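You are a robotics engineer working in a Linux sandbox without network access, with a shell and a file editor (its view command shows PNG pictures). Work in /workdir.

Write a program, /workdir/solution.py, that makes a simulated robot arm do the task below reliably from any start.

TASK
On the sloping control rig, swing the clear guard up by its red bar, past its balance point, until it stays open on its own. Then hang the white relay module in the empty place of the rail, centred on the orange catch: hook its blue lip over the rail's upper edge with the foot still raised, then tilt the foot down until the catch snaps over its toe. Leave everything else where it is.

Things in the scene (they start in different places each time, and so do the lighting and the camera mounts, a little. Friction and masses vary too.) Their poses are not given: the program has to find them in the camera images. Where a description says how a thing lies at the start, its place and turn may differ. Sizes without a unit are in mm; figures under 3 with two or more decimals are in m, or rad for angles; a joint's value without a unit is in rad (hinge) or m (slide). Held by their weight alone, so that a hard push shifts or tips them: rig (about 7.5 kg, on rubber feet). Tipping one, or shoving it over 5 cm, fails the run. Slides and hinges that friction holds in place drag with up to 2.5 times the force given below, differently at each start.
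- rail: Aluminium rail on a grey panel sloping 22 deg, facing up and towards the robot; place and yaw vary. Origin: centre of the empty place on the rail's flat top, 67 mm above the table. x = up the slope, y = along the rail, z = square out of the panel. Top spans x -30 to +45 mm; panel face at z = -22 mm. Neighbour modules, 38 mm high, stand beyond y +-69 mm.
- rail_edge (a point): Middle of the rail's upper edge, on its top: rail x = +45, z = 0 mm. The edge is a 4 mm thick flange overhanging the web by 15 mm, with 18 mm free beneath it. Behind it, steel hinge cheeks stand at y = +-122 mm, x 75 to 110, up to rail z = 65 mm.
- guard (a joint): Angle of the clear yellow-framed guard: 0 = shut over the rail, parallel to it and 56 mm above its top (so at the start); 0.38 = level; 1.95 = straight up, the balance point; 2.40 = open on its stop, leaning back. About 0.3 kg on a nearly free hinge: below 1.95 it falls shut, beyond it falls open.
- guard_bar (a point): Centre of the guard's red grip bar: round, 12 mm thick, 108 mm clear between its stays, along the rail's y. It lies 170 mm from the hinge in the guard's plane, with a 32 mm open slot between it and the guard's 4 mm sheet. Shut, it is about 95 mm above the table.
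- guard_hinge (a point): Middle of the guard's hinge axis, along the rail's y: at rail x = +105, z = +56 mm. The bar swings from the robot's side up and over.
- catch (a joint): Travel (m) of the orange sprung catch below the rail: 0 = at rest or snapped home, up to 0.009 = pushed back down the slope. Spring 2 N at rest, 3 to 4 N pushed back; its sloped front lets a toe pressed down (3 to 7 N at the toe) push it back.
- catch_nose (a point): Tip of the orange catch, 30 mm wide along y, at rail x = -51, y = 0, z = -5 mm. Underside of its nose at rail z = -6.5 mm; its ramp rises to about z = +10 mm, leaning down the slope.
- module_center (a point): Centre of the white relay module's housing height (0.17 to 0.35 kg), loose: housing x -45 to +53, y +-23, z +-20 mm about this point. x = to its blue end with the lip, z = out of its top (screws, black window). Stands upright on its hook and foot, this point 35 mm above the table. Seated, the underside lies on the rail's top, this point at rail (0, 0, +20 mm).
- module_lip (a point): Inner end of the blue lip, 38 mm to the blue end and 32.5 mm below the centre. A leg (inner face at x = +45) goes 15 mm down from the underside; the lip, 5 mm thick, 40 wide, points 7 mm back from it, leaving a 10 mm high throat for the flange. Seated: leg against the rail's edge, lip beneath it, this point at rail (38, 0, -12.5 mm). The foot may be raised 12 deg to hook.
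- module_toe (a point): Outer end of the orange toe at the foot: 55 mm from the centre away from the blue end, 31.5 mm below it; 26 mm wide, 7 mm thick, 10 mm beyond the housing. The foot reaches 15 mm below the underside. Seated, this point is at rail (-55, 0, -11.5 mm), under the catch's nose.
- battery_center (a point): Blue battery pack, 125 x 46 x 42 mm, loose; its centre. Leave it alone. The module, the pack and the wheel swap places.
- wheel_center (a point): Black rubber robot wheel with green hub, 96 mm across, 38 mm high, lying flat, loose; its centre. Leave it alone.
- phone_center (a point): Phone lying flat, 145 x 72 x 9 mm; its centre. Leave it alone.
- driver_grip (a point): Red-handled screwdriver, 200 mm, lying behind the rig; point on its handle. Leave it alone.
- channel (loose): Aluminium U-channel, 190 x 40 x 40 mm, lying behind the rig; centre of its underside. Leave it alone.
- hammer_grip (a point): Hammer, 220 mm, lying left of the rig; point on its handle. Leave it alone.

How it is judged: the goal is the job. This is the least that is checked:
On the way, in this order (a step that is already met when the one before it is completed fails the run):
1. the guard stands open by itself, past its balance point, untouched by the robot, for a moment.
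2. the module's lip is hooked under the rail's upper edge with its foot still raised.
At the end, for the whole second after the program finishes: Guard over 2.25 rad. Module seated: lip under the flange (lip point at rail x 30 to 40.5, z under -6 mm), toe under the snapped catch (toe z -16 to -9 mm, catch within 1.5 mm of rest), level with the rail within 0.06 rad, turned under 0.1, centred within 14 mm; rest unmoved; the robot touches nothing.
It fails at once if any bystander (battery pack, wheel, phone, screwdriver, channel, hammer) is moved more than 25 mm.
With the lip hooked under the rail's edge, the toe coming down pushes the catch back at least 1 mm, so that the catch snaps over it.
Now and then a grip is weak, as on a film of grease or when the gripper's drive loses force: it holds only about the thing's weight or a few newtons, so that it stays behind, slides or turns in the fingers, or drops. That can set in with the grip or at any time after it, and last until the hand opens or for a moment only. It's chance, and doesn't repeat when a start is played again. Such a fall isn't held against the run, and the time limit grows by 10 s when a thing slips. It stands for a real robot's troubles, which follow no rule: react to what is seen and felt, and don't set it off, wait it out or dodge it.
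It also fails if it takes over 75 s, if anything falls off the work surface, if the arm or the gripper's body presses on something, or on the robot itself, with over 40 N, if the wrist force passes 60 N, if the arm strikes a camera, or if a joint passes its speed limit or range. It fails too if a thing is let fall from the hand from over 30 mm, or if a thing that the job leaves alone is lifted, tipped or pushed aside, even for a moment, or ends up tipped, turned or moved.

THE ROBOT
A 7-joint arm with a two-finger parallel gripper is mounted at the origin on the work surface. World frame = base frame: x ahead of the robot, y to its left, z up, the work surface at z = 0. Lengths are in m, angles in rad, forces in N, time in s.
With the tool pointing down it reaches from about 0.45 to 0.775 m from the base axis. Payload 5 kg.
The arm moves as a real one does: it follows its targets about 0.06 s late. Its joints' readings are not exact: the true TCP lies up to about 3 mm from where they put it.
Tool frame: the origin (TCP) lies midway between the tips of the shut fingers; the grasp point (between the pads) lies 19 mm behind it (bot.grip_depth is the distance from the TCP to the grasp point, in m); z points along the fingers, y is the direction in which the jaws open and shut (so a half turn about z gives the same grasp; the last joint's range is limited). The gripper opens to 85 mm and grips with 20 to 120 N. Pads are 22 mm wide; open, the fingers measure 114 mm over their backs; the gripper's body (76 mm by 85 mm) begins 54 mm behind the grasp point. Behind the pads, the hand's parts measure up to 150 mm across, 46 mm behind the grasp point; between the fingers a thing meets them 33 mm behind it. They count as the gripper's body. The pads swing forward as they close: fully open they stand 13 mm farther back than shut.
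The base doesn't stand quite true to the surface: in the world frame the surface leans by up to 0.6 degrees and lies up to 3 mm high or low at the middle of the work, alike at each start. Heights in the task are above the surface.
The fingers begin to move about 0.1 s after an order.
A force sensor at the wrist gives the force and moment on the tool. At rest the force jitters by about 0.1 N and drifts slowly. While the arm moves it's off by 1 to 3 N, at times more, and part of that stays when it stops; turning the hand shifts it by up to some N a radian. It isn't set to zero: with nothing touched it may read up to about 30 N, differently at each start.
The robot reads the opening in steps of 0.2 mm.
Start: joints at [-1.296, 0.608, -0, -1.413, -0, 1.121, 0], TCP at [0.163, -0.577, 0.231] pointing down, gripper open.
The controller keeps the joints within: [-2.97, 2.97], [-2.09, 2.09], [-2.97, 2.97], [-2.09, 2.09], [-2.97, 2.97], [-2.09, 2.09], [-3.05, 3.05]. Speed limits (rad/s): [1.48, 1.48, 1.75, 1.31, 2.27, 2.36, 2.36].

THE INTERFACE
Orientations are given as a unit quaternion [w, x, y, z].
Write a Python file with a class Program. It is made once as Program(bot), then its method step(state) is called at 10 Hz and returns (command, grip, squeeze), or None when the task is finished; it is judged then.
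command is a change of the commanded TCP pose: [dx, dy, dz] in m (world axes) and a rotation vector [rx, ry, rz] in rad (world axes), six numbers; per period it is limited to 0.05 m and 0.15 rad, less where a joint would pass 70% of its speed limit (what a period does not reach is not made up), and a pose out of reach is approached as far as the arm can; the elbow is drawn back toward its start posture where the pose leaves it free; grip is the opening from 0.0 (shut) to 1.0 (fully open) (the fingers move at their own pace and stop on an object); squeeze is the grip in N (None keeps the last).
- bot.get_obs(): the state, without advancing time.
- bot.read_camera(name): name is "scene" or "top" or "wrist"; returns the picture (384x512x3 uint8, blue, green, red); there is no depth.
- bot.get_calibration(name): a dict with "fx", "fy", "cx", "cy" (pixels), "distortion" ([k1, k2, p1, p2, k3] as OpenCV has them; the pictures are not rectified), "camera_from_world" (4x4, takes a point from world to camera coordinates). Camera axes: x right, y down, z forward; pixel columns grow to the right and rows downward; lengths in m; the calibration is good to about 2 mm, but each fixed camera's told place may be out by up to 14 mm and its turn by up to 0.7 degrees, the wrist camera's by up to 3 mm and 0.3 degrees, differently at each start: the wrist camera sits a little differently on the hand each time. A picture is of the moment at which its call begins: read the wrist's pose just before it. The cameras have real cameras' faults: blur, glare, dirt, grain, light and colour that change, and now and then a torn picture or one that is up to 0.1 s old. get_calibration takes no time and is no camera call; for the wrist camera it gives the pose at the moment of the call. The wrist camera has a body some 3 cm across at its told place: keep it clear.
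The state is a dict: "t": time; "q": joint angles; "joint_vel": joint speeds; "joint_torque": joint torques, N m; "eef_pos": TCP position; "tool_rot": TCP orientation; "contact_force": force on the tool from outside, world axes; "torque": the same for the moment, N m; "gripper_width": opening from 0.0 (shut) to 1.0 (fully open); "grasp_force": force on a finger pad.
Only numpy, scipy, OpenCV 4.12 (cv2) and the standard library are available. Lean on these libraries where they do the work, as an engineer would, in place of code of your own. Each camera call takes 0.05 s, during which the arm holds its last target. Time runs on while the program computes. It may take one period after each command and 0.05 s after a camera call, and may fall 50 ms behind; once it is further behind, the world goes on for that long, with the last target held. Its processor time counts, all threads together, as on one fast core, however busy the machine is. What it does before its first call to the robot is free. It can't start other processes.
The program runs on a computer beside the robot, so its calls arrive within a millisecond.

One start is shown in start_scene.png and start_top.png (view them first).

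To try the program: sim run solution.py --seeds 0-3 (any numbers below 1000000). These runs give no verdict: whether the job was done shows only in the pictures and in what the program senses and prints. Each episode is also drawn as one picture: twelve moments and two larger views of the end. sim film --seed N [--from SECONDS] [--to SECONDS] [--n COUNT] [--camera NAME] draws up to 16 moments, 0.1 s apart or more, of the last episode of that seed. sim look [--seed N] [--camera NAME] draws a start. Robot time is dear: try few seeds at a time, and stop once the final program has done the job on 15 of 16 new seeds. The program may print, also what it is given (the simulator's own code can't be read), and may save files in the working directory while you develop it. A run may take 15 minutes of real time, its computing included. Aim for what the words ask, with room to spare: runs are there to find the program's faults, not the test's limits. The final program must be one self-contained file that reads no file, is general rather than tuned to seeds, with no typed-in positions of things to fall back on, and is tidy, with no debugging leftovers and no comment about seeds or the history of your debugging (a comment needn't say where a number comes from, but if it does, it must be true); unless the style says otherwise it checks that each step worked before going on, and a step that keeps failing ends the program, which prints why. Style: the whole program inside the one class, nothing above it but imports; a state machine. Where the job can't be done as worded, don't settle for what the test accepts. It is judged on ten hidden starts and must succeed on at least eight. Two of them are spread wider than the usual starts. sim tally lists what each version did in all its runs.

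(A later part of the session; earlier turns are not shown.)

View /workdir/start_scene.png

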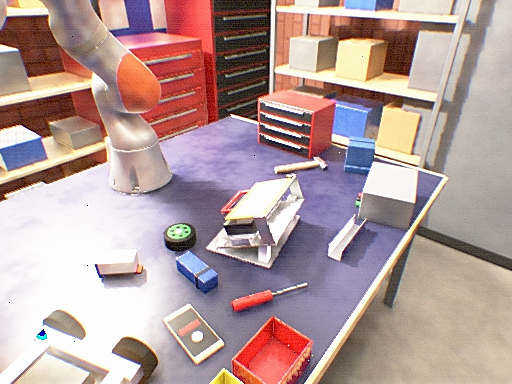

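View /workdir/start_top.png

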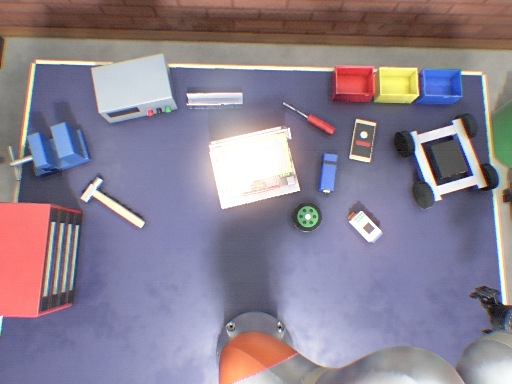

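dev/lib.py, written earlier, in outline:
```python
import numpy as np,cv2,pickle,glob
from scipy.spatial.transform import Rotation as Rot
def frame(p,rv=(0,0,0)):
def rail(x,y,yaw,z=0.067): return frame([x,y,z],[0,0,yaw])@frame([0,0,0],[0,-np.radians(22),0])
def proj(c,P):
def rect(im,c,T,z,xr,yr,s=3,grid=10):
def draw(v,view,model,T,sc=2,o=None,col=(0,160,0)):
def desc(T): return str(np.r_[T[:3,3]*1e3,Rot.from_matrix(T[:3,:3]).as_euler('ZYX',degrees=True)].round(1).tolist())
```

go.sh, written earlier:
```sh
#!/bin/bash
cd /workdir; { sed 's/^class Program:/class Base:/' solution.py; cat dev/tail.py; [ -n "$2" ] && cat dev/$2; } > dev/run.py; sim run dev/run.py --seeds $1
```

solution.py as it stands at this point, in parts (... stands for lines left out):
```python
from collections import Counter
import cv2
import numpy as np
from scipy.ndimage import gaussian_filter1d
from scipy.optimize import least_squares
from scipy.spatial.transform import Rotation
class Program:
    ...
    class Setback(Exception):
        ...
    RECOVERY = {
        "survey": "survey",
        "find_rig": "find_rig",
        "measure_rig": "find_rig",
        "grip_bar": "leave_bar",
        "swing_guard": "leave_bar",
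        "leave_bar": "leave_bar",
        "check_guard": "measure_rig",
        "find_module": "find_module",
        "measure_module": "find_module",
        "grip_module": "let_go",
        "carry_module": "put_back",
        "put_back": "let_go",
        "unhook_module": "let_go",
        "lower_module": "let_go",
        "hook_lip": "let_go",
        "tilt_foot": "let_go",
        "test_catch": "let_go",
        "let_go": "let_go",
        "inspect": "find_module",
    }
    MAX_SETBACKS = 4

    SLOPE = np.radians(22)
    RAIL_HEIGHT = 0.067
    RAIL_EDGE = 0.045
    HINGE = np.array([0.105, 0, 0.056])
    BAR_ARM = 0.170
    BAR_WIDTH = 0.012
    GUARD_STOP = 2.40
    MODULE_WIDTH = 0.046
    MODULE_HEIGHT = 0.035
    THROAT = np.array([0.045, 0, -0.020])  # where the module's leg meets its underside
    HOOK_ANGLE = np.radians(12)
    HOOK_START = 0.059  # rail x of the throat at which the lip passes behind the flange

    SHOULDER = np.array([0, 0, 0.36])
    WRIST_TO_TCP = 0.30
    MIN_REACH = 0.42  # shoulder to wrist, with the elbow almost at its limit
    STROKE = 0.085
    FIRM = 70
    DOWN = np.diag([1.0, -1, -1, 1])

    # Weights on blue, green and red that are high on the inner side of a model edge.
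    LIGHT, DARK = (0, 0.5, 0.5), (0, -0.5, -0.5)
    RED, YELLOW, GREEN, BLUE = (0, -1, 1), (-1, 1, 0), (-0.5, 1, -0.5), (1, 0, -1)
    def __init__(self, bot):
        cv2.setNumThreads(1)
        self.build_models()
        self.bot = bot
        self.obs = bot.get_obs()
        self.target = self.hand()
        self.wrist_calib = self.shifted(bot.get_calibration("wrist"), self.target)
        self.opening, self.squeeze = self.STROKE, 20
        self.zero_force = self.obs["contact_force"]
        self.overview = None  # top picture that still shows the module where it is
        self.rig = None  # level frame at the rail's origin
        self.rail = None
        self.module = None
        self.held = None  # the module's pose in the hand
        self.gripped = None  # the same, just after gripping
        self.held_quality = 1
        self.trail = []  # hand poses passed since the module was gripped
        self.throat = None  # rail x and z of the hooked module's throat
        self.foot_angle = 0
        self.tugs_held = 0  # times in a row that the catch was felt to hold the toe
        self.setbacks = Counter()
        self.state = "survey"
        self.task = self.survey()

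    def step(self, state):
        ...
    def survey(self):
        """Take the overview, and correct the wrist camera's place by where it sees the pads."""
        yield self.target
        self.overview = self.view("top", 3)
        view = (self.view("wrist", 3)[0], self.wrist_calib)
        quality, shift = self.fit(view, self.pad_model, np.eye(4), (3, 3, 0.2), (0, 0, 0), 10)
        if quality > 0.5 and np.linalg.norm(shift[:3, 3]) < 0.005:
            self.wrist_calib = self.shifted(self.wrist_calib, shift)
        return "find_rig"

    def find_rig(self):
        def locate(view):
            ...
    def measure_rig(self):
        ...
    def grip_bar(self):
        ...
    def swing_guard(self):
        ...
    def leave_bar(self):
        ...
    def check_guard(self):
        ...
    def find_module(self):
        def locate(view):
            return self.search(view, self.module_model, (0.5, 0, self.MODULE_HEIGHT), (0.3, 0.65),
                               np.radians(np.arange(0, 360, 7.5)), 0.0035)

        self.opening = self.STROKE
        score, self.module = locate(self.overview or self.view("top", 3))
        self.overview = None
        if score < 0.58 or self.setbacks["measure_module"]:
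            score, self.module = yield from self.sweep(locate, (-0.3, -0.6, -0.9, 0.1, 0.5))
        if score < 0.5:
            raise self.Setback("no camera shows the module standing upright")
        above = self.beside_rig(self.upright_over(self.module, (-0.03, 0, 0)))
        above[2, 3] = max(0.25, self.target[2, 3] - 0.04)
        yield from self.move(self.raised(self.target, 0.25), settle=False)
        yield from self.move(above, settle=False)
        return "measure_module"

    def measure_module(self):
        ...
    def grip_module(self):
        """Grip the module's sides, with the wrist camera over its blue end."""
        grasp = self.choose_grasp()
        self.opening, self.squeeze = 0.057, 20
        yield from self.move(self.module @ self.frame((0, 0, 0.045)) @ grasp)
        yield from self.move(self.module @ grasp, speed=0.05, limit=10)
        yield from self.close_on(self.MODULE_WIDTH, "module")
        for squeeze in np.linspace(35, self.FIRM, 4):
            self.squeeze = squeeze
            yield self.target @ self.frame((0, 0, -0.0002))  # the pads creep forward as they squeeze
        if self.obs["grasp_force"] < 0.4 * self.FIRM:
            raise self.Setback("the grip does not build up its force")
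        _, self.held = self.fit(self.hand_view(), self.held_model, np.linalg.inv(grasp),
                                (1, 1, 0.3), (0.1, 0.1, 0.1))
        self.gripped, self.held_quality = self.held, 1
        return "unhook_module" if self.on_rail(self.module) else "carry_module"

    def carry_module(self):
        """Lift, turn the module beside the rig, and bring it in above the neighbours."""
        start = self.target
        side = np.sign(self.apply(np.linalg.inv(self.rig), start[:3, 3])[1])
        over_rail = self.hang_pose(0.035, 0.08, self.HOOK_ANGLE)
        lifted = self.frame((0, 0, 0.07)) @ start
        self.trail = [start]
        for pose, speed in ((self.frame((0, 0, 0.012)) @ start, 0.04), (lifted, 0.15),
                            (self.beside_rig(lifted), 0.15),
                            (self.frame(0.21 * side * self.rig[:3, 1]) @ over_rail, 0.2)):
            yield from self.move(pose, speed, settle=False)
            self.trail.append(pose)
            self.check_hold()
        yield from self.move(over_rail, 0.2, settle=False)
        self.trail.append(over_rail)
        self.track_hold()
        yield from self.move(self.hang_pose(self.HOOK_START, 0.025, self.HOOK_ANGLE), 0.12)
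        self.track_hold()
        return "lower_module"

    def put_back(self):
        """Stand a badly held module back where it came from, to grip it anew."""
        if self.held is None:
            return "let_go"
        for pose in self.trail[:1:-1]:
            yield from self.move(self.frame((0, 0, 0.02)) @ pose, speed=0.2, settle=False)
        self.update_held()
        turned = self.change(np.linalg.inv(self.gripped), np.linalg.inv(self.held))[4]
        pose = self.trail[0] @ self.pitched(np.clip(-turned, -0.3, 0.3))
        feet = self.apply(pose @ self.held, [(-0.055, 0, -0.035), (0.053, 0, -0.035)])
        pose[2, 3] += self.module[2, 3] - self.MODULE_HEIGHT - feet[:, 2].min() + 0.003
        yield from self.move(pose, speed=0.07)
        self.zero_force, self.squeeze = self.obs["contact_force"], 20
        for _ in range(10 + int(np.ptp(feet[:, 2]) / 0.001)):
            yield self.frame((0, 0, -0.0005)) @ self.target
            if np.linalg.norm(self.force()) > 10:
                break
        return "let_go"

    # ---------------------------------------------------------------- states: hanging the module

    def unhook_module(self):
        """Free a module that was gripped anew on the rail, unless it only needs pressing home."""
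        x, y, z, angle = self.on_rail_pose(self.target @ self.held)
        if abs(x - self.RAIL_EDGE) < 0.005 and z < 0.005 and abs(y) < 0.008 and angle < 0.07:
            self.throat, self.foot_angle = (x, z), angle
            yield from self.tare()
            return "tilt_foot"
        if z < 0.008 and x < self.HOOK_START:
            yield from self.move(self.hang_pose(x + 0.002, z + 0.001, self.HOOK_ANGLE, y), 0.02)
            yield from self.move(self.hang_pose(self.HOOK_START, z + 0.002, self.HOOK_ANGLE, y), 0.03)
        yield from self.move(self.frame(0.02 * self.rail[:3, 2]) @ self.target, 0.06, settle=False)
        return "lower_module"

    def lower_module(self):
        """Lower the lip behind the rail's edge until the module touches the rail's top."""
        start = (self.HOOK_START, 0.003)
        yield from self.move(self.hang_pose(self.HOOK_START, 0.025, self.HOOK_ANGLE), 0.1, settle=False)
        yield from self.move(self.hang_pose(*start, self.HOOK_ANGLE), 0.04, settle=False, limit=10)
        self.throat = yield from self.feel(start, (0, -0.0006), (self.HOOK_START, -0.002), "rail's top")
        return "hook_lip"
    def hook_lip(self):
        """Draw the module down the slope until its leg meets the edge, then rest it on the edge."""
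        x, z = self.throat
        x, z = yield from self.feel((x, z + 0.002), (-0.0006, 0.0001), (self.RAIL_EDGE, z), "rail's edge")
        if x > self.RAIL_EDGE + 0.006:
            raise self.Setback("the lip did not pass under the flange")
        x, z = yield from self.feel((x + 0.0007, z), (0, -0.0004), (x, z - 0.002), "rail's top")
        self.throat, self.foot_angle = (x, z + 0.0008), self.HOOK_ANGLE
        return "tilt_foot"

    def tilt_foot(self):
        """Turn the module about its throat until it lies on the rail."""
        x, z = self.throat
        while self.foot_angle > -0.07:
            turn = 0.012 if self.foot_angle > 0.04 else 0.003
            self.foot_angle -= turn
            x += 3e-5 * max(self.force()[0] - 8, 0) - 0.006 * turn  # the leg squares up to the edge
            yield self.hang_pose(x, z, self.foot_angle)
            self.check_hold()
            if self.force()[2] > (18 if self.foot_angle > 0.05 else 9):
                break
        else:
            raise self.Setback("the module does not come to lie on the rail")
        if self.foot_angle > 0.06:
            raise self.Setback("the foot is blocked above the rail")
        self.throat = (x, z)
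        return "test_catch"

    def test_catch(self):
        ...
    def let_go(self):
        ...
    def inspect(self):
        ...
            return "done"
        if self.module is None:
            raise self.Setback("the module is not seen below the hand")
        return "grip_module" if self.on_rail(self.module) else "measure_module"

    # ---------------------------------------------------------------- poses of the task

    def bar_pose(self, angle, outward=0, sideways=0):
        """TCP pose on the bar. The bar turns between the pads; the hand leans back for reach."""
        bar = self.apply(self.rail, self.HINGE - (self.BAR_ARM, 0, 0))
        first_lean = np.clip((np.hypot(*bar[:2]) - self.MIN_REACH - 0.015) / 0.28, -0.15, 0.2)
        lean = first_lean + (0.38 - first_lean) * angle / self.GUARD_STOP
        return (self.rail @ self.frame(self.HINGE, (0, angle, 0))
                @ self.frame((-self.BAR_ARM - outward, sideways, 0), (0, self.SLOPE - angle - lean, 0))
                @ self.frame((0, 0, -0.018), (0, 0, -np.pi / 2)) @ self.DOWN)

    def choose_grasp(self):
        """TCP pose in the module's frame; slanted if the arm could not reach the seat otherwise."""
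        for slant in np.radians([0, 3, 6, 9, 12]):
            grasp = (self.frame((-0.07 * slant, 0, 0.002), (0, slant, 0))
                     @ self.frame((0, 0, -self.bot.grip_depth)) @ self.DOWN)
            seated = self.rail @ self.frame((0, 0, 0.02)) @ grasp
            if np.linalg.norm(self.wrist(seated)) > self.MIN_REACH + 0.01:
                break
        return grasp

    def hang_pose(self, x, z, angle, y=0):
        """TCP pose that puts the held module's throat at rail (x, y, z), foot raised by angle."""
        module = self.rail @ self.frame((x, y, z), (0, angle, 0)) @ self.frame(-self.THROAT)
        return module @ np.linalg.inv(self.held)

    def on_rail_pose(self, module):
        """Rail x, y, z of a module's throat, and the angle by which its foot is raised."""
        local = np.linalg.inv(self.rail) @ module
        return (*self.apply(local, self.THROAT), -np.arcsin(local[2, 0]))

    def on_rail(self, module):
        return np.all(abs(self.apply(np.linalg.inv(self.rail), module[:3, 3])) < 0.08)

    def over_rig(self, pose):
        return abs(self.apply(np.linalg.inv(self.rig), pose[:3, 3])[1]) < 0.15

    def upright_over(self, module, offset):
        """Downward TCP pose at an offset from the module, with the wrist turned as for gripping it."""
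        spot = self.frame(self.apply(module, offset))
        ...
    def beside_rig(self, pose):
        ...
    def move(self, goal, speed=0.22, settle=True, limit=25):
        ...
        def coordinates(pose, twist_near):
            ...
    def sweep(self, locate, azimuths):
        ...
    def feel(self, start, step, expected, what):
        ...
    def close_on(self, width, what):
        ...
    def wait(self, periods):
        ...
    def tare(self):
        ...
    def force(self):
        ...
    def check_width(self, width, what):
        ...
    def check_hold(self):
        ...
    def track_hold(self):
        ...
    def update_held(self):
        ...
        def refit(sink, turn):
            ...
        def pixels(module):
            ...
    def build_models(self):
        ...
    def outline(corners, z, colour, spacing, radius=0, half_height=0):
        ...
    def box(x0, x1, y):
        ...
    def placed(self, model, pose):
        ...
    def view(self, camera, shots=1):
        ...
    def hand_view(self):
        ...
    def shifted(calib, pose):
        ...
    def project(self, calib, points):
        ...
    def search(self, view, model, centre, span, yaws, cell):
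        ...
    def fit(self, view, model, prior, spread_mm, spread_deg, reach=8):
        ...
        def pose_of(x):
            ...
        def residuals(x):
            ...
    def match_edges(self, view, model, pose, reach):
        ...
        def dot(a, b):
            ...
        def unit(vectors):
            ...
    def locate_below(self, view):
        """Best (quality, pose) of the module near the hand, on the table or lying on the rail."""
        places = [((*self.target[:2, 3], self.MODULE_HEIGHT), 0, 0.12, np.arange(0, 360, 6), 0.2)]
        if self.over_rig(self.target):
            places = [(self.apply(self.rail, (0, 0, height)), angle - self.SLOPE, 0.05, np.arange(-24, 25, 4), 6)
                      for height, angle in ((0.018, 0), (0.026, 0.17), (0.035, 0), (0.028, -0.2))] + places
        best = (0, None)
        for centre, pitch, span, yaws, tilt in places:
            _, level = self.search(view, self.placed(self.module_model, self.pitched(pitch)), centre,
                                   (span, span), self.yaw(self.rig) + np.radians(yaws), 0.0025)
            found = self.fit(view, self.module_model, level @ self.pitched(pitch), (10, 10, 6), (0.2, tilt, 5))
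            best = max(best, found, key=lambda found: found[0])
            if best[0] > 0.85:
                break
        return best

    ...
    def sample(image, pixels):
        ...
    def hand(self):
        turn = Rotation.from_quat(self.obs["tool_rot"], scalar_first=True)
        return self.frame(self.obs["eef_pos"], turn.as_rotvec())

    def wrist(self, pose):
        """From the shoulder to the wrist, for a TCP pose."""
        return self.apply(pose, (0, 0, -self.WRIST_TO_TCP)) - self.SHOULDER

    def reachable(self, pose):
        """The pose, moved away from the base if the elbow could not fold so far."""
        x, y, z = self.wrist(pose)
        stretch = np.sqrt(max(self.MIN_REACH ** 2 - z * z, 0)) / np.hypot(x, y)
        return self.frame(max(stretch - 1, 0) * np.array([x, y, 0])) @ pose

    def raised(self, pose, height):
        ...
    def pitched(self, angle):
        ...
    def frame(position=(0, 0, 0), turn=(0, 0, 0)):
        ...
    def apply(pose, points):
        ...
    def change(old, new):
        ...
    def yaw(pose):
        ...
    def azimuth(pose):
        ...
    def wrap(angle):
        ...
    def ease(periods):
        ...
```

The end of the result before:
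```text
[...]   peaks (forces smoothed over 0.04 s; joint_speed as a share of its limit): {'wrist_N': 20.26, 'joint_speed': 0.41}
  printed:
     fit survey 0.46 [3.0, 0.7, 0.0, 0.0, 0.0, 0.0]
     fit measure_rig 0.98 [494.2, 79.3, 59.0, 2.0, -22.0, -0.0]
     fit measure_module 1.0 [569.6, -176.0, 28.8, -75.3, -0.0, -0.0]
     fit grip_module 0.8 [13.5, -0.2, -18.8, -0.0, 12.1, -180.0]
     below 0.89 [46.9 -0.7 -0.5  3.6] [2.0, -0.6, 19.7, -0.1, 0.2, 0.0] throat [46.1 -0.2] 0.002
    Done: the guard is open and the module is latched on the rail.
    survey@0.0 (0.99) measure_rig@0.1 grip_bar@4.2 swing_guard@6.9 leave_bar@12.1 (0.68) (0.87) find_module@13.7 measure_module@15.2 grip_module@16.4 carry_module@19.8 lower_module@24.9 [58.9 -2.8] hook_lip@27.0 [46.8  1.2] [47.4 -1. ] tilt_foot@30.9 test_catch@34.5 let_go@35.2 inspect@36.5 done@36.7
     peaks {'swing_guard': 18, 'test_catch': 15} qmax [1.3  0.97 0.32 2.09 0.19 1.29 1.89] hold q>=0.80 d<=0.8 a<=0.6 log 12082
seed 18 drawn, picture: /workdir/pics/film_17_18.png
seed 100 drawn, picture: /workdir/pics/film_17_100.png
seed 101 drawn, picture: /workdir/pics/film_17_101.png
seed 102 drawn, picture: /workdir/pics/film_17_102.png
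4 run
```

```bash
cd /workdir/dev; cat > clr.py <<'E'
from lib import *
import sys
for n in sys.argv[1:]:
    tr,rail=pickle.load(open(f'logs/{n}.tr','rb'));G=np.linalg.inv(rail@frame((.105,0,.056),(0,2.4,0)));d={}
    for o,l,_,T in tr:
        H=frame(o['eef_pos'],Rot.from_quat(o['tool_rot'],scalar_first=True).as_rotvec());c=(G@H@[.0786,-.0244,-.1418,1])[:3]
        dist=np.linalg.norm(c-np.clip(c,(-.176,-.125,-.003),(0,.125,.003)))
        d.setdefault(l,[]).append((dist*1e3,-abs(o['q'][3]),-abs(o['q'][6]),o['q'][5]))
    print(n,{k:np.min(v,0).round(3).tolist() for k,v in d.items()})
E
python3 clr.py 12082 12080 12081; cd ..; sim film --seed 102 --from 23 --to 36 --n 8 --camera wrist
```

View /workdir/pics/film_17_102.png

```text
12082 {'survey': [738.322, -1.413, -0.0, 1.121], 'measure_rig': [174.68, -2.057, -1.886, 0.941], 'grip_bar': [136.555, -2.025, -1.881, 0.593], 'swing_guard': [130.796, -2.095, -1.806, 0.592], 'leave_bar': [130.649, -1.546, -1.728, 0.786], 'find_module': [182.384, -1.543, -1.717, 0.889], 'measure_module': [184.74, -1.491, -0.997, 0.927], 'grip_module': [184.764, -1.491, -0.994, 0.879], 'carry_module': [42.492, -1.965, -0.886, 0.734], 'lower_module': [22.54, -1.842, -0.243, 0.694], 'hook_lip': [22.111, -1.854, -0.19, 0.668], 'tilt_foot': [31.197, -2.024, -0.183, 0.338], 'test_catch': [55.101, -2.026, -0.184, 0.334], 'let_go': [56.161, -2.021, -0.179, 0.345], 'inspect': [95.532, -1.999, -0.169, 0.557], 'done': [96.137, -1.999, -0.169, 0.561]}
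12080 {'survey': [808.325, -1.413, -0.0, 1.121], 'find_rig': [318.521, -1.506, -0.083, 1.121], 'measure_rig': [162.392, -1.677, -2.017, 1.059], 'grip_bar': [161.34, -2.021, -2.174, 0.409], 'swing_guard': [129.562, -2.052, -2.191, 0.409], 'leave_bar': [129.414, -1.393, -1.974, 0.854], 'find_module': [185.857, -1.441, -3.033, 0.955], 'measure_module': [401.259, -1.147, -3.036, 1.137], 'grip_module': [391.334, -1.275, -2.983, 0.905], 'carry_module': [62.493, -2.048, -2.928, 0.539], 'lower_module': [42.111, -1.814, -0.674, 0.516], 'hook_lip': [41.712, -1.826, -0.577, 0.487], 'tilt_foot': [51.491, -1.984, -0.658, 0.159], 'test_catch': [77.892, -1.986, -0.659, 0.155], 'let_go': [78.955, -1.983, -0.653, 0.165], 'inspect': [118.324, -1.966, -0.616, 0.369], 'done': [118.921, -1.966, -0.617, 0.372]}
12081 {'survey': [808.201, -1.413, -0.0, 1.121], 'measure_rig': [181.73, -2.068, -2.176, 0.933], 'grip_bar': [146.516, -2.019, -2.322, 0.534], 'swing_guard': [129.926, -2.066, -2.329, 0.533], 'leave_bar': [129.772, -1.526, -2.125, 0.833], 'find_module': [188.864, -1.626, -2.119, 0.944], 'measure_module': [337.494, -1.457, -1.835, 0.946], 'grip_module': [283.944, -1.542, -1.838, 0.678], 'carry_module': [52.866, -2.067, -1.761, 0.632], 'lower_module': [32.063, -1.864, -0.475, 0.589], 'hook_lip': [31.748, -1.877, -0.524, 0.567], 'tilt_foot': [41.952, -2.03, -0.714, 0.261], 'test_catch': [68.313, -2.032, -0.717, 0.257], 'let_go': [69.331, -2.028, -0.714, 0.267], 'inspect': [108.706, -2.007, -0.695, 0.479], 'done': [109.305, -2.006, -0.695, 0.483]}
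picture: /workdir/pics/part_1_102.png
```

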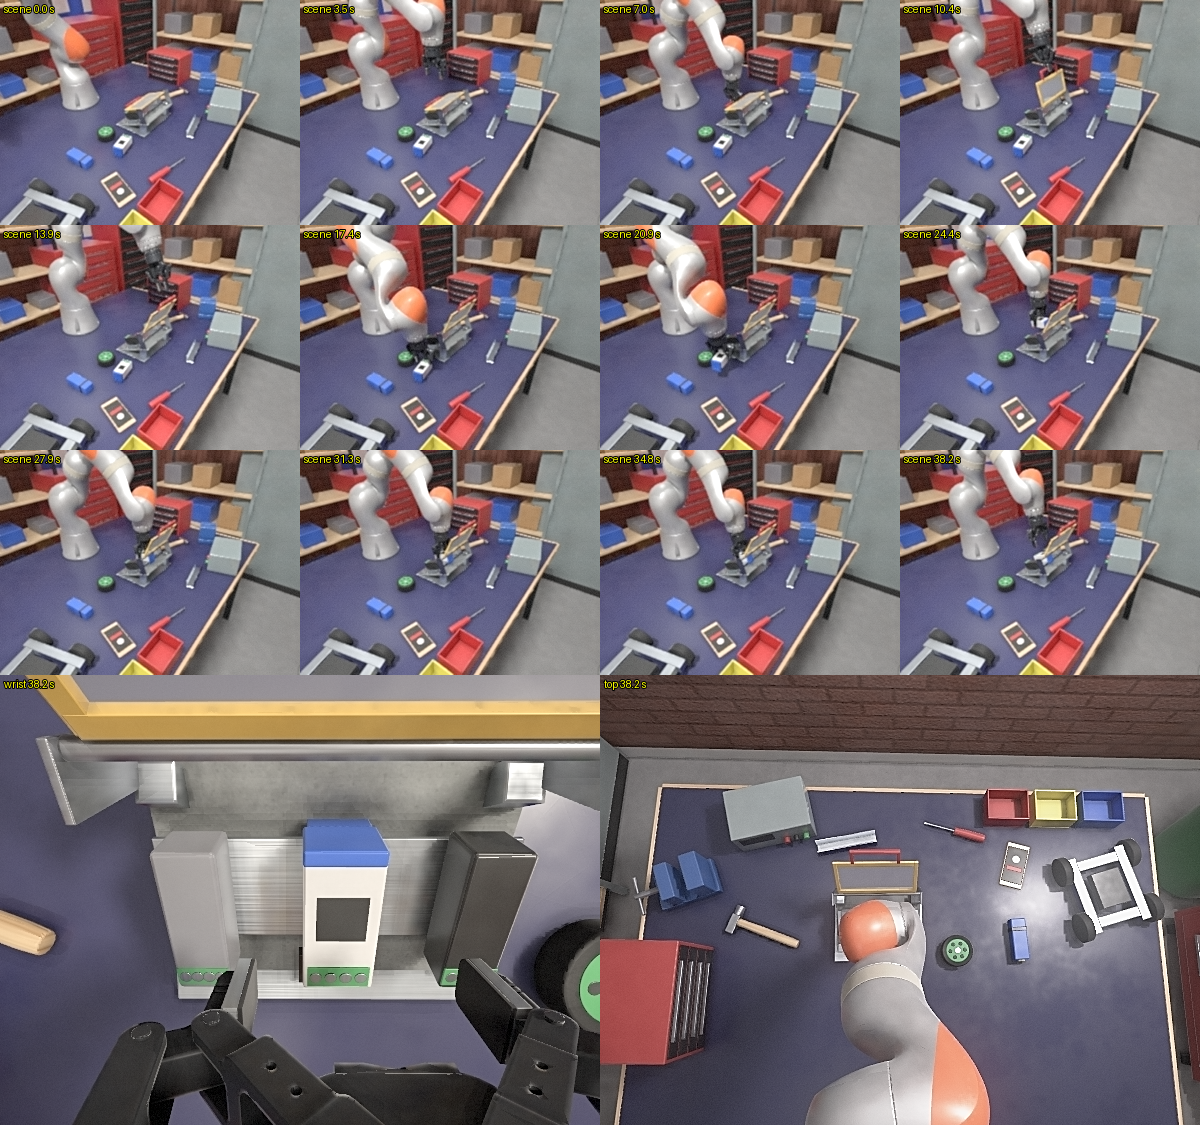

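```bash
cd /workdir; cat > dev/ed.py <<'E'
class Ed:
    def __init__(e): e.s=open('/workdir/solution.py').read()
    def rep(e,a,b):
        assert e.s.count(a)==1,(e.s.count(a),a); e.s=e.s.replace(a,b)
    def method(e,name,new):
        s=e.s;i=s.index("    def %s("%name); j=min(k for k in (s.find("\n    def ",i),s.find("\n    # ---",i),s.find("\n    @static",i)) if k>0)
        e.s=s[:i]+new.strip("\n")+"\n"+s[j:]
    def save(e): open('/workdir/solution.py','w').write(e.s)
E
cd dev; python3 - <<'E'
from ed import Ed
e=Ed()
e.method("bar_pose",'''
    def bar_pose(self, angle, outward=0, sideways=0):
        """TCP pose on the bar, which turns between the pads. The hand leans back if the elbow allows."""
        lean = 0.2 + 0.075 * angle
        for _ in range(4):
            pose = (self.rail @ self.frame(self.HINGE, (0, angle, 0))
                    @ self.frame((-self.BAR_ARM - outward, sideways, 0), (0, self.SLOPE - angle - lean, 0))
                    @ self.frame((0, 0, -0.018), (0, 0, -np.pi / 2)) @ self.DOWN)
            lean += min(self.spare_reach(pose) - 0.004, 0) / self.WRIST_TO_TCP
        return pose
''')
e.method("choose_grasp",'''
    def choose_grasp(self):
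        """TCP pose in the module's frame, slanted if the elbow could not fold enough to seat it.

        A slant brings the wrist camera nearer the open guard while hooking, which limits it.
        """
        for slant in np.radians(np.arange(25 if self.nearly_home(self.module) else 17)):
            place = np.array([-0.085, 0, 0.02]) * min(slant, 0.3) + (0, 0, 0.002)
            grasp = self.frame(place, (0, slant, 0)) @ self.frame((0, 0, -self.bot.grip_depth)) @ self.DOWN
            if self.spare_reach(self.rail @ self.frame((0, 0, 0.02)) @ grasp) > 0.003:
                break
        return grasp
''')
e.rep('''    def over_rig(self''','''    def nearly_home(self, module):
        return np.all(abs(np.subtract(self.on_rail_pose(module), (self.RAIL_EDGE, 0, 0, 0)))
                      < (0.005, 0.008, 0.008, 0.07))

    def over_rig(self''')
e.rep("if abs(x - self.RAIL_EDGE) < 0.005 and z < 0.005 and abs(y) < 0.008 and angle < 0.07:","if self.nearly_home(self.module):")
e.rep('''    def reachable(self''','''    def spare_reach(self, pose):
        """How much nearer to the shoulder the wrist could come."""
        return np.linalg.norm(self.wrist(pose)) - self.MIN_REACH

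    def reachable(self''')
e.rep('''            yield self.hang_pose(x, z, self.foot_angle)
''','''            pose = self.hang_pose(x, z, self.foot_angle)
            if self.spare_reach(pose) < -0.008:
                raise self.Setback("the elbow cannot fold far enough")
            yield pose
''')
e.rep("(3, 3, 0.2), (0, 0, 0), 10)","(3, 3, 0), (0, 0, 0), 10)")
e.rep("(0.2, tilt, 5)","(0, tilt, 5)")
e.rep("(0, -0.0004), (x, z - 0.002)","(0, -0.0003), (x, z - 0.002)")
e.save()
E
cat > tamper1.py <<'E'

Logged=Program
class Program(Logged):
    def tamper(s,obs,out):
        if out is None: return out
        d=s.__dict__.setdefault('tm',{'n':Counter(),'open':0,'did':set()})
        d['n'][s.state]+=1
        def fire(k,w):
            if k not in d['did']: d['did'].add(k); d['open']=3; d['w']=w; print(' TAMPER',k,round(obs['t'],1))
        if s.rail is not None:
            p=s.apply(np.linalg.inv(s.rail),obs['eef_pos'])
            if 'bar' in MODE and s.state=='swing_guard' and d['n'][s.state]==16: fire('bar',.2)
            if 'table' in MODE and s.state=='carry_module' and d['n'][s.state]==20: fire('table',.6)
            if 'rail' in MODE and s.state=='carry_module' and abs(p[1])<.01 and p[2]<.07: fire('rail',.6)
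        if d['open']: d['open']-=1; return out[0],d['w'],out[2]
        return out
E
(cat tamper1.py; echo "MODE=('bar','table')") > tA.py; (cat tamper1.py; echo "MODE=('rail',)") > tB.py; ./go.sh 102 tA.py; ./go.sh 103 tB.py
```

```text
seed 102: ran (74.45 s, 2.55 s of it while the program computed)
  peaks (forces smoothed over 0.04 s; joint_speed as a share of its limit): {'wrist_N': 27.32, 'joint_speed': 0.51}
  printed:
     fit survey 0.46 [3.0, 0.7, 0.0, 0.0, 0.0, 0.0]
     fit measure_rig 0.98 [494.2, 79.3, 59.0, 2.0, -22.0, -0.0]
     TAMPER bar 8.3
    8.8 s, swing_guard: the bar is not between the pads
    10.4 s, check_guard: the guard is not seen standing open
     fit measure_rig 0.96 [494.3, 79.0, 58.7, 2.1, -22.0, -0.0]
     fit measure_module 1.0 [569.5, -176.0, 28.7, -75.3, -0.0, -0.0]
     fit grip_module 0.8 [17.5, -0.2, -15.6, -0.0, 12.1, -180.0]
     TAMPER table 28.5
    28.8 s, carry_module: the module is not between the pads
     below 0.35 [-110.7 -283.2   -3.8 -277. ] [-72.8, -252.5, 2.5, -134.8, -15.9, -15.4] throat False 0
     below 0.38 [ -52.2 -194.2  -42.6  289.1] [-76.5, -223.3, -11.2, 42.5, 16.6, 14.7] throat False 0
     below 0.45 [  -6.3 -128.8  -52.7  383.5] [-40.5, -128.8, -17.3, -0.0, 22.0, 0.0] throat False 0
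     below 0.45 [  -7.  -128.1  -39.8  384. ] [-41.2, -128.7, -4.4, 0.7, 22.0, 0.3] throat False 0
    32.7 s, inspect: the module is not seen below the hand
    42.0 s, find_module: no camera shows the module standing upright
    52.2 s, find_module: no camera shows the module standing upright
    62.5 s, find_module: no camera shows the module standing upright
    72.8 s, find_module: no camera shows the module standing upright
    Giving up: find_module keeps failing (no camera shows the module standing upright).
    survey@0.0 (0.99) measure_rig@0.1 grip_bar@4.1 swing_guard@6.8 leave_bar@8.8 (0.02) check_guard@10.2 (0.06) measure_rig@10.4 grip_bar@11.1 swing_guard@13.8 leave_bar@19.0 (0.67) (0.87) find_module@20.3 measure_module@21.8 grip_module@23.0 carry_module@26.4 let_go@28.8 inspect@30.1 (0.50) find_module@32.7 (0.39) (0.46) (0.50) (0.48) (0.46) (0.51) (0.41) (0.45) (0.49) (0.48) (0.46) (0.50) (0.41) (0.45) (0.49) (0.48) (0.46) (0.51) (0.41) (0.45) (0.49) (0.48) (0.46)
     peaks {'swing_guard': 25} qmax [1.3  0.96 0.32 2.06 0.14 1.35 1.89] hold q>=0.80 d<=0.5 a<=0.4 log 28606
seed 102 drawn, picture: /workdir/pics/film_18_102.png
1 run
seed 103: stopped at 30.30 s: the force at the wrist passed 60 N (30.3 s, 0.16 s of it while the program computed)
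  peaks (forces smoothed over 0.04 s; joint_speed as a share of its limit): {'wrist_N': 64.99, 'joint_speed': 0.43}
  printed:
     fit survey 0.71 [-0.8, 1.0, 0.0, 0.0, 0.0, 0.0]
     fit measure_rig 0.95 [494.5, 111.8, 61.9, 18.0, -22.0, -0.0]
     fit measure_module 1.0 [478.5, -297.7, 31.9, -171.0, -0.0, -0.0]
     fit grip_module 0.8 [15.7, 0.5, -15.2, -0.0, 10.0, -180.0]
     TAMPER rail 27.2
    27.6 s, carry_module: the module is not between the pads
     below 1.0 [  36.2   -0.4   13.9 -227.3] [-12.2, -0.9, 23.2, 0.7, -13.0, -0.1] throat False 0
seed 103 drawn, picture: /workdir/pics/film_19_103.png
1 run
```

```bash
cd /workdir; sim film --seed 102 --from 28.3 --to 29.4 --n 12 --camera scene; sim film --seed 103 --from 29.2 --to 30.3 --n 12 --camera wrist; cd dev; python3 - <<'E'
from lib import *
L=pickle.load(open('logs/28606.pkl','rb'));print([(i,e[4]) for i,e in enumerate(L) if e[4]=='inspect'])
sheet([e[1] for e in L if e[4]=='inspect'][::3],2)
E
```

View /workdir/dev/a.png

```text
picture: /workdir/pics/part_2_102.png
picture: /workdir/pics/part_3_103.png
[(22, 'inspect'), (23, 'inspect'), (24, 'inspect'), (25, 'inspect'), (26, 'inspect'), (27, 'inspect'), (28, 'inspect'), (29, 'inspect'), (30, 'inspect'), (31, 'inspect'), (32, 'inspect'), (33, 'inspect')]
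```

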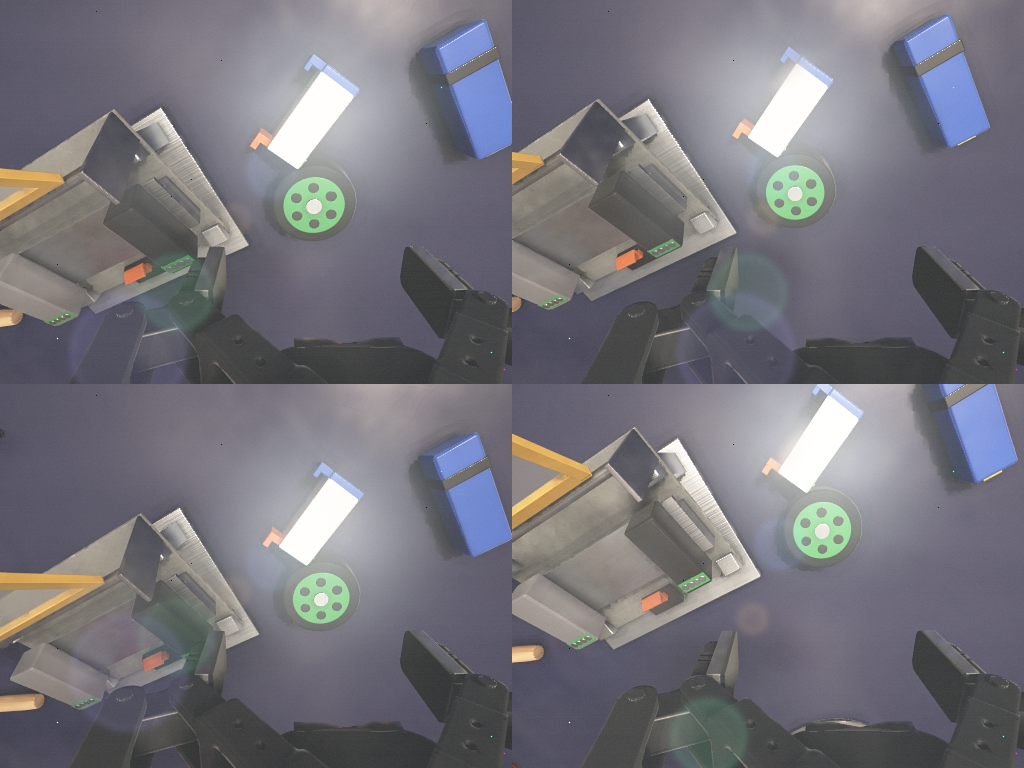

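```bash
cd /workdir/dev; python3 - <<'E'
from ed import Ed
e=Ed()
e.rep("MAX_SETBACKS = 4","MAX_SETBACKS = 3")
e.rep("        if score < 0.5:\n","        if score < 0.55:\n")
e.rep("\n    SHOULDER =","    MAX_SLANT = np.radians(16.5)  # of the grasp; more would bring the camera to the open guard\n\n    SHOULDER =")
e.rep("# hand poses passed since the module was gripped","# the module's poses on its way from the table")
e.method("choose_grasp",'''
    def choose_grasp(self):
        """(slant, TCP pose in the module's frame), slanted if the elbow could not fold far enough."""
        poses, least, most = [self.rail @ self.frame((0, 0, 0.02))], 0, self.MAX_SLANT
        if self.on_rail(self.module):
            poses.append(self.module)
            least, most = np.clip(-self.on_rail_pose(self.module)[3], 0, 0.5), 0.6
        for slant in np.arange(least, most, np.radians(1)):
            place = np.array([-0.085, 0, 0.02]) * min(slant, self.MAX_SLANT) + (0, 0, 0.002)
            grasp = self.frame(place, (0, slant, 0)) @ self.frame((0, 0, -self.bot.grip_depth)) @ self.DOWN
            if all(self.spare_reach(pose @ grasp) > 0.003 for pose in poses):
                break
        return slant, grasp
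''')
e.rep('''        grasp = self.choose_grasp()
''','''        self.slant, grasp = self.choose_grasp()
        if self.spare_reach(self.module @ grasp) < -0.002:
            raise self.Setback("the module is too near the base to be gripped")
''')
e.rep("        self.held = None  # the","        self.slant = 0\n        self.held = None  # the")
e.rep("self.trail = [start]","self.trail = [self.module]")
e.rep("self.trail.append(pose)","self.trail.append(pose @ self.gripped)")
e.rep("self.trail.append(over_rail)","self.trail.append(over_rail @ self.gripped)")
e.rep('''        for pose in self.trail[:1:-1]:
            yield from self.move(self.frame((0, 0, 0.02)) @ pose, speed=0.2, settle=False)
        self.update_held()
        turned = self.change(np.linalg.inv(self.gripped), np.linalg.inv(self.held))[4]
        pose = self.trail[0] @ self.pitched(np.clip(-turned, -0.3, 0.3))
''','''        grasp = np.linalg.inv(self.gripped)
        for module in self.trail[:1:-1]:
            yield from self.move(self.frame((0, 0, 0.02)) @ module @ grasp, speed=0.2, settle=False)
        self.update_held()
        turned = self.change(np.eye(4), grasp @ self.held)[4]
        pose = self.trail[0] @ self.pitched(np.clip(-turned, -0.3, 0.3)) @ grasp
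''')
e.rep("pose[2, 3] += self.module[2, 3]","pose[2, 3] += self.trail[0][2, 3]")
e.method("unhook_module",'''
    def unhook_module(self):
        """Free a module that was gripped anew on the rail, unless it only needs pressing home."""
        x, y, z, angle = self.on_rail_pose(self.target @ self.held)
        if abs(x - self.RAIL_EDGE) < 0.005 and abs(y) < 0.008 and z < 0.008:
            self.throat, self.foot_angle = (x, z), angle
            yield from self.move(self.hang_pose(x, z, angle), 0.02, settle=False)
            yield from self.tare()
            return "tilt_foot"
        if z < 0.008 and x < self.HOOK_START and self.slant < self.MAX_SLANT:
            for place in ((x + 0.002, z + 0.001), (self.HOOK_START, z + 0.002)):
                yield from self.move(self.hang_pose(*place, self.HOOK_ANGLE, y), 0.02, settle=False)
        yield from self.move(self.frame((0, 0, 0.03)) @ self.target, 0.04, settle=False)
        return "lower_module" if self.slant < self.MAX_SLANT else "put_back"
''')
e.save()
E
./go.sh 101,103 tB.py
```

```text
seed 101: ran (47.28 s, 0.38 s of it while the program computed)
  peaks (forces smoothed over 0.04 s; joint_speed as a share of its limit): {'wrist_N': 38.39, 'joint_speed': 0.66}
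  printed:
     fit survey 0.83 [-1.0, 0.7, 0.0, 0.0, 0.0, 0.0]
     fit measure_rig 0.96 [565.4, 75.0, 62.8, 10.6, -22.0, -0.2]
     fit measure_module 1.0 [454.4, -268.4, 33.6, 104.2, -0.0, -0.0]
     fit grip_module 0.8 [-0.2, -0.4, -15.4, -0.0, -0.1, -180.0]
     TAMPER rail 26.4
    26.7 s, carry_module: the module is not between the pads
     below 0.95 [  37.4   -1.5   16.5 -227.2] [-10.9, -2.0, 25.9, 0.6, -13.0, 0.1] throat False 0
     fit grip_module 0.76 [18.8, -0.2, -16.4, -0.0, 13.5, 180.0]
    31.9 s, unhook_module: the hand met something on its way
     below 0.89 [  36.8   -4.    18.7 -241.5] [-11.6, -3.4, 27.3, -0.9, -13.8, 0.4] throat False 0
     fit grip_module 0.85 [20.3, -0.2, -16.0, 0.0, 13.8, 180.0]
    36.8 s, unhook_module: the hand met something on its way
     below 0.89 [  35.7   -3.1   17.2 -233.5] [-12.7, -3.3, 26.2, 0.1, -13.4, 0.2] throat False 0
    41.1 s, grip_module: the grip does not build up its force
     below 0.88 [  35.7   -3.1   17.4 -236.3] [-12.7, -3.3, 26.3, 0.1, -13.5, 0.2] throat False 0
     fit grip_module 0.78 [20.5, -0.3, -16.7, -0.0, 13.6, 180.0]
    46.0 s, unhook_module: the hand met something on its way
    Giving up: unhook_module keeps failing (the hand met something on its way).
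    survey@0.0 (0.95) measure_rig@0.1 grip_bar@4.2 swing_guard@7.0 leave_bar@12.2 (0.72) (0.93) find_module@13.5 measure_module@17.3 grip_module@18.5 carry_module@21.5 let_go@26.7 inspect@28.0 grip_module@28.2 unhook_module@31.4 let_go@31.9 inspect@33.2 grip_module@33.4 unhook_module@36.3 let_go@36.8 inspect@38.1 grip_module@38.3 let_go@41.1 inspect@42.4 grip_module@42.6 unhook_module@45.4
     peaks {'swing_guard': 20, 'unhook_module': 37} qmax [1.3  0.81 0.29 2.07 0.32 1.25 2.32] hold q>=0.69 d<=0.3 a<=0.2 log 5088
seed 103: stopped at 75.00 s: out of time (75.0 s, 0.32 s of it while the program computed)
  peaks (forces smoothed over 0.04 s; joint_speed as a share of its limit): {'wrist_N': 29.42, 'joint_speed': 0.5}
  printed:
     fit survey 0.71 [-0.8, 1.0, 0.0, 0.0, 0.0, 0.0]
     fit measure_rig 0.95 [494.5, 111.8, 61.9, 18.0, -22.0, -0.0]
     fit measure_module 1.0 [478.5, -297.7, 31.9, -171.0, -0.0, -0.0]
     fit grip_module 0.8 [15.7, 0.4, -15.3, -0.1, 10.0, -180.0]
     TAMPER rail 27.3
    27.7 s, carry_module: the module is not between the pads
     below 0.97 [  36.1   -0.4   13.8 -227.3] [-12.3, -0.6, 23.1, 0.3, -13.0, -0.0] throat False 0
     fit grip_module 0.69 [25.1, -0.1, -24.2, -0.2, 27.3, 179.9]
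    32.7 s, unhook_module: the hand met something on its way
     below 0.89 [  36.5    1.1   15.3 -229.7] [-11.9, 0.3, 24.5, 0.0, -13.2, 2.3] throat False 0
     fit grip_module 0.68 [24.9, 0.2, -22.9, 0.0, 27.2, 180.0]
    37.6 s, unhook_module: the hand met something on its way
     below 0.85 [  36.7    3.9   15.6 -228.3] [-11.7, 2.1, 24.9, 0.4, -13.1, 4.4] throat False 0
     fit grip_module 0.56 [25.0, -0.0, -23.1, 0.1, 27.1, 180.0]
     below 1.0 [-191.3 -377.    23.8 -381.1] [-142.5, -383.3, 25.6, 171.3, -21.8, 3.2] throat False 0
     fit measure_module 1.0 [478.7, -296.3, 32.0, -170.1, -0.0, -0.0]
     fit grip_module 0.8 [15.5, 0.5, -15.0, -0.0, 10.0, -180.0]
seed 101 drawn, picture: /workdir/pics/film_21_101.png
seed 103 drawn, picture: /workdir/pics/film_21_103.png
2 run
```

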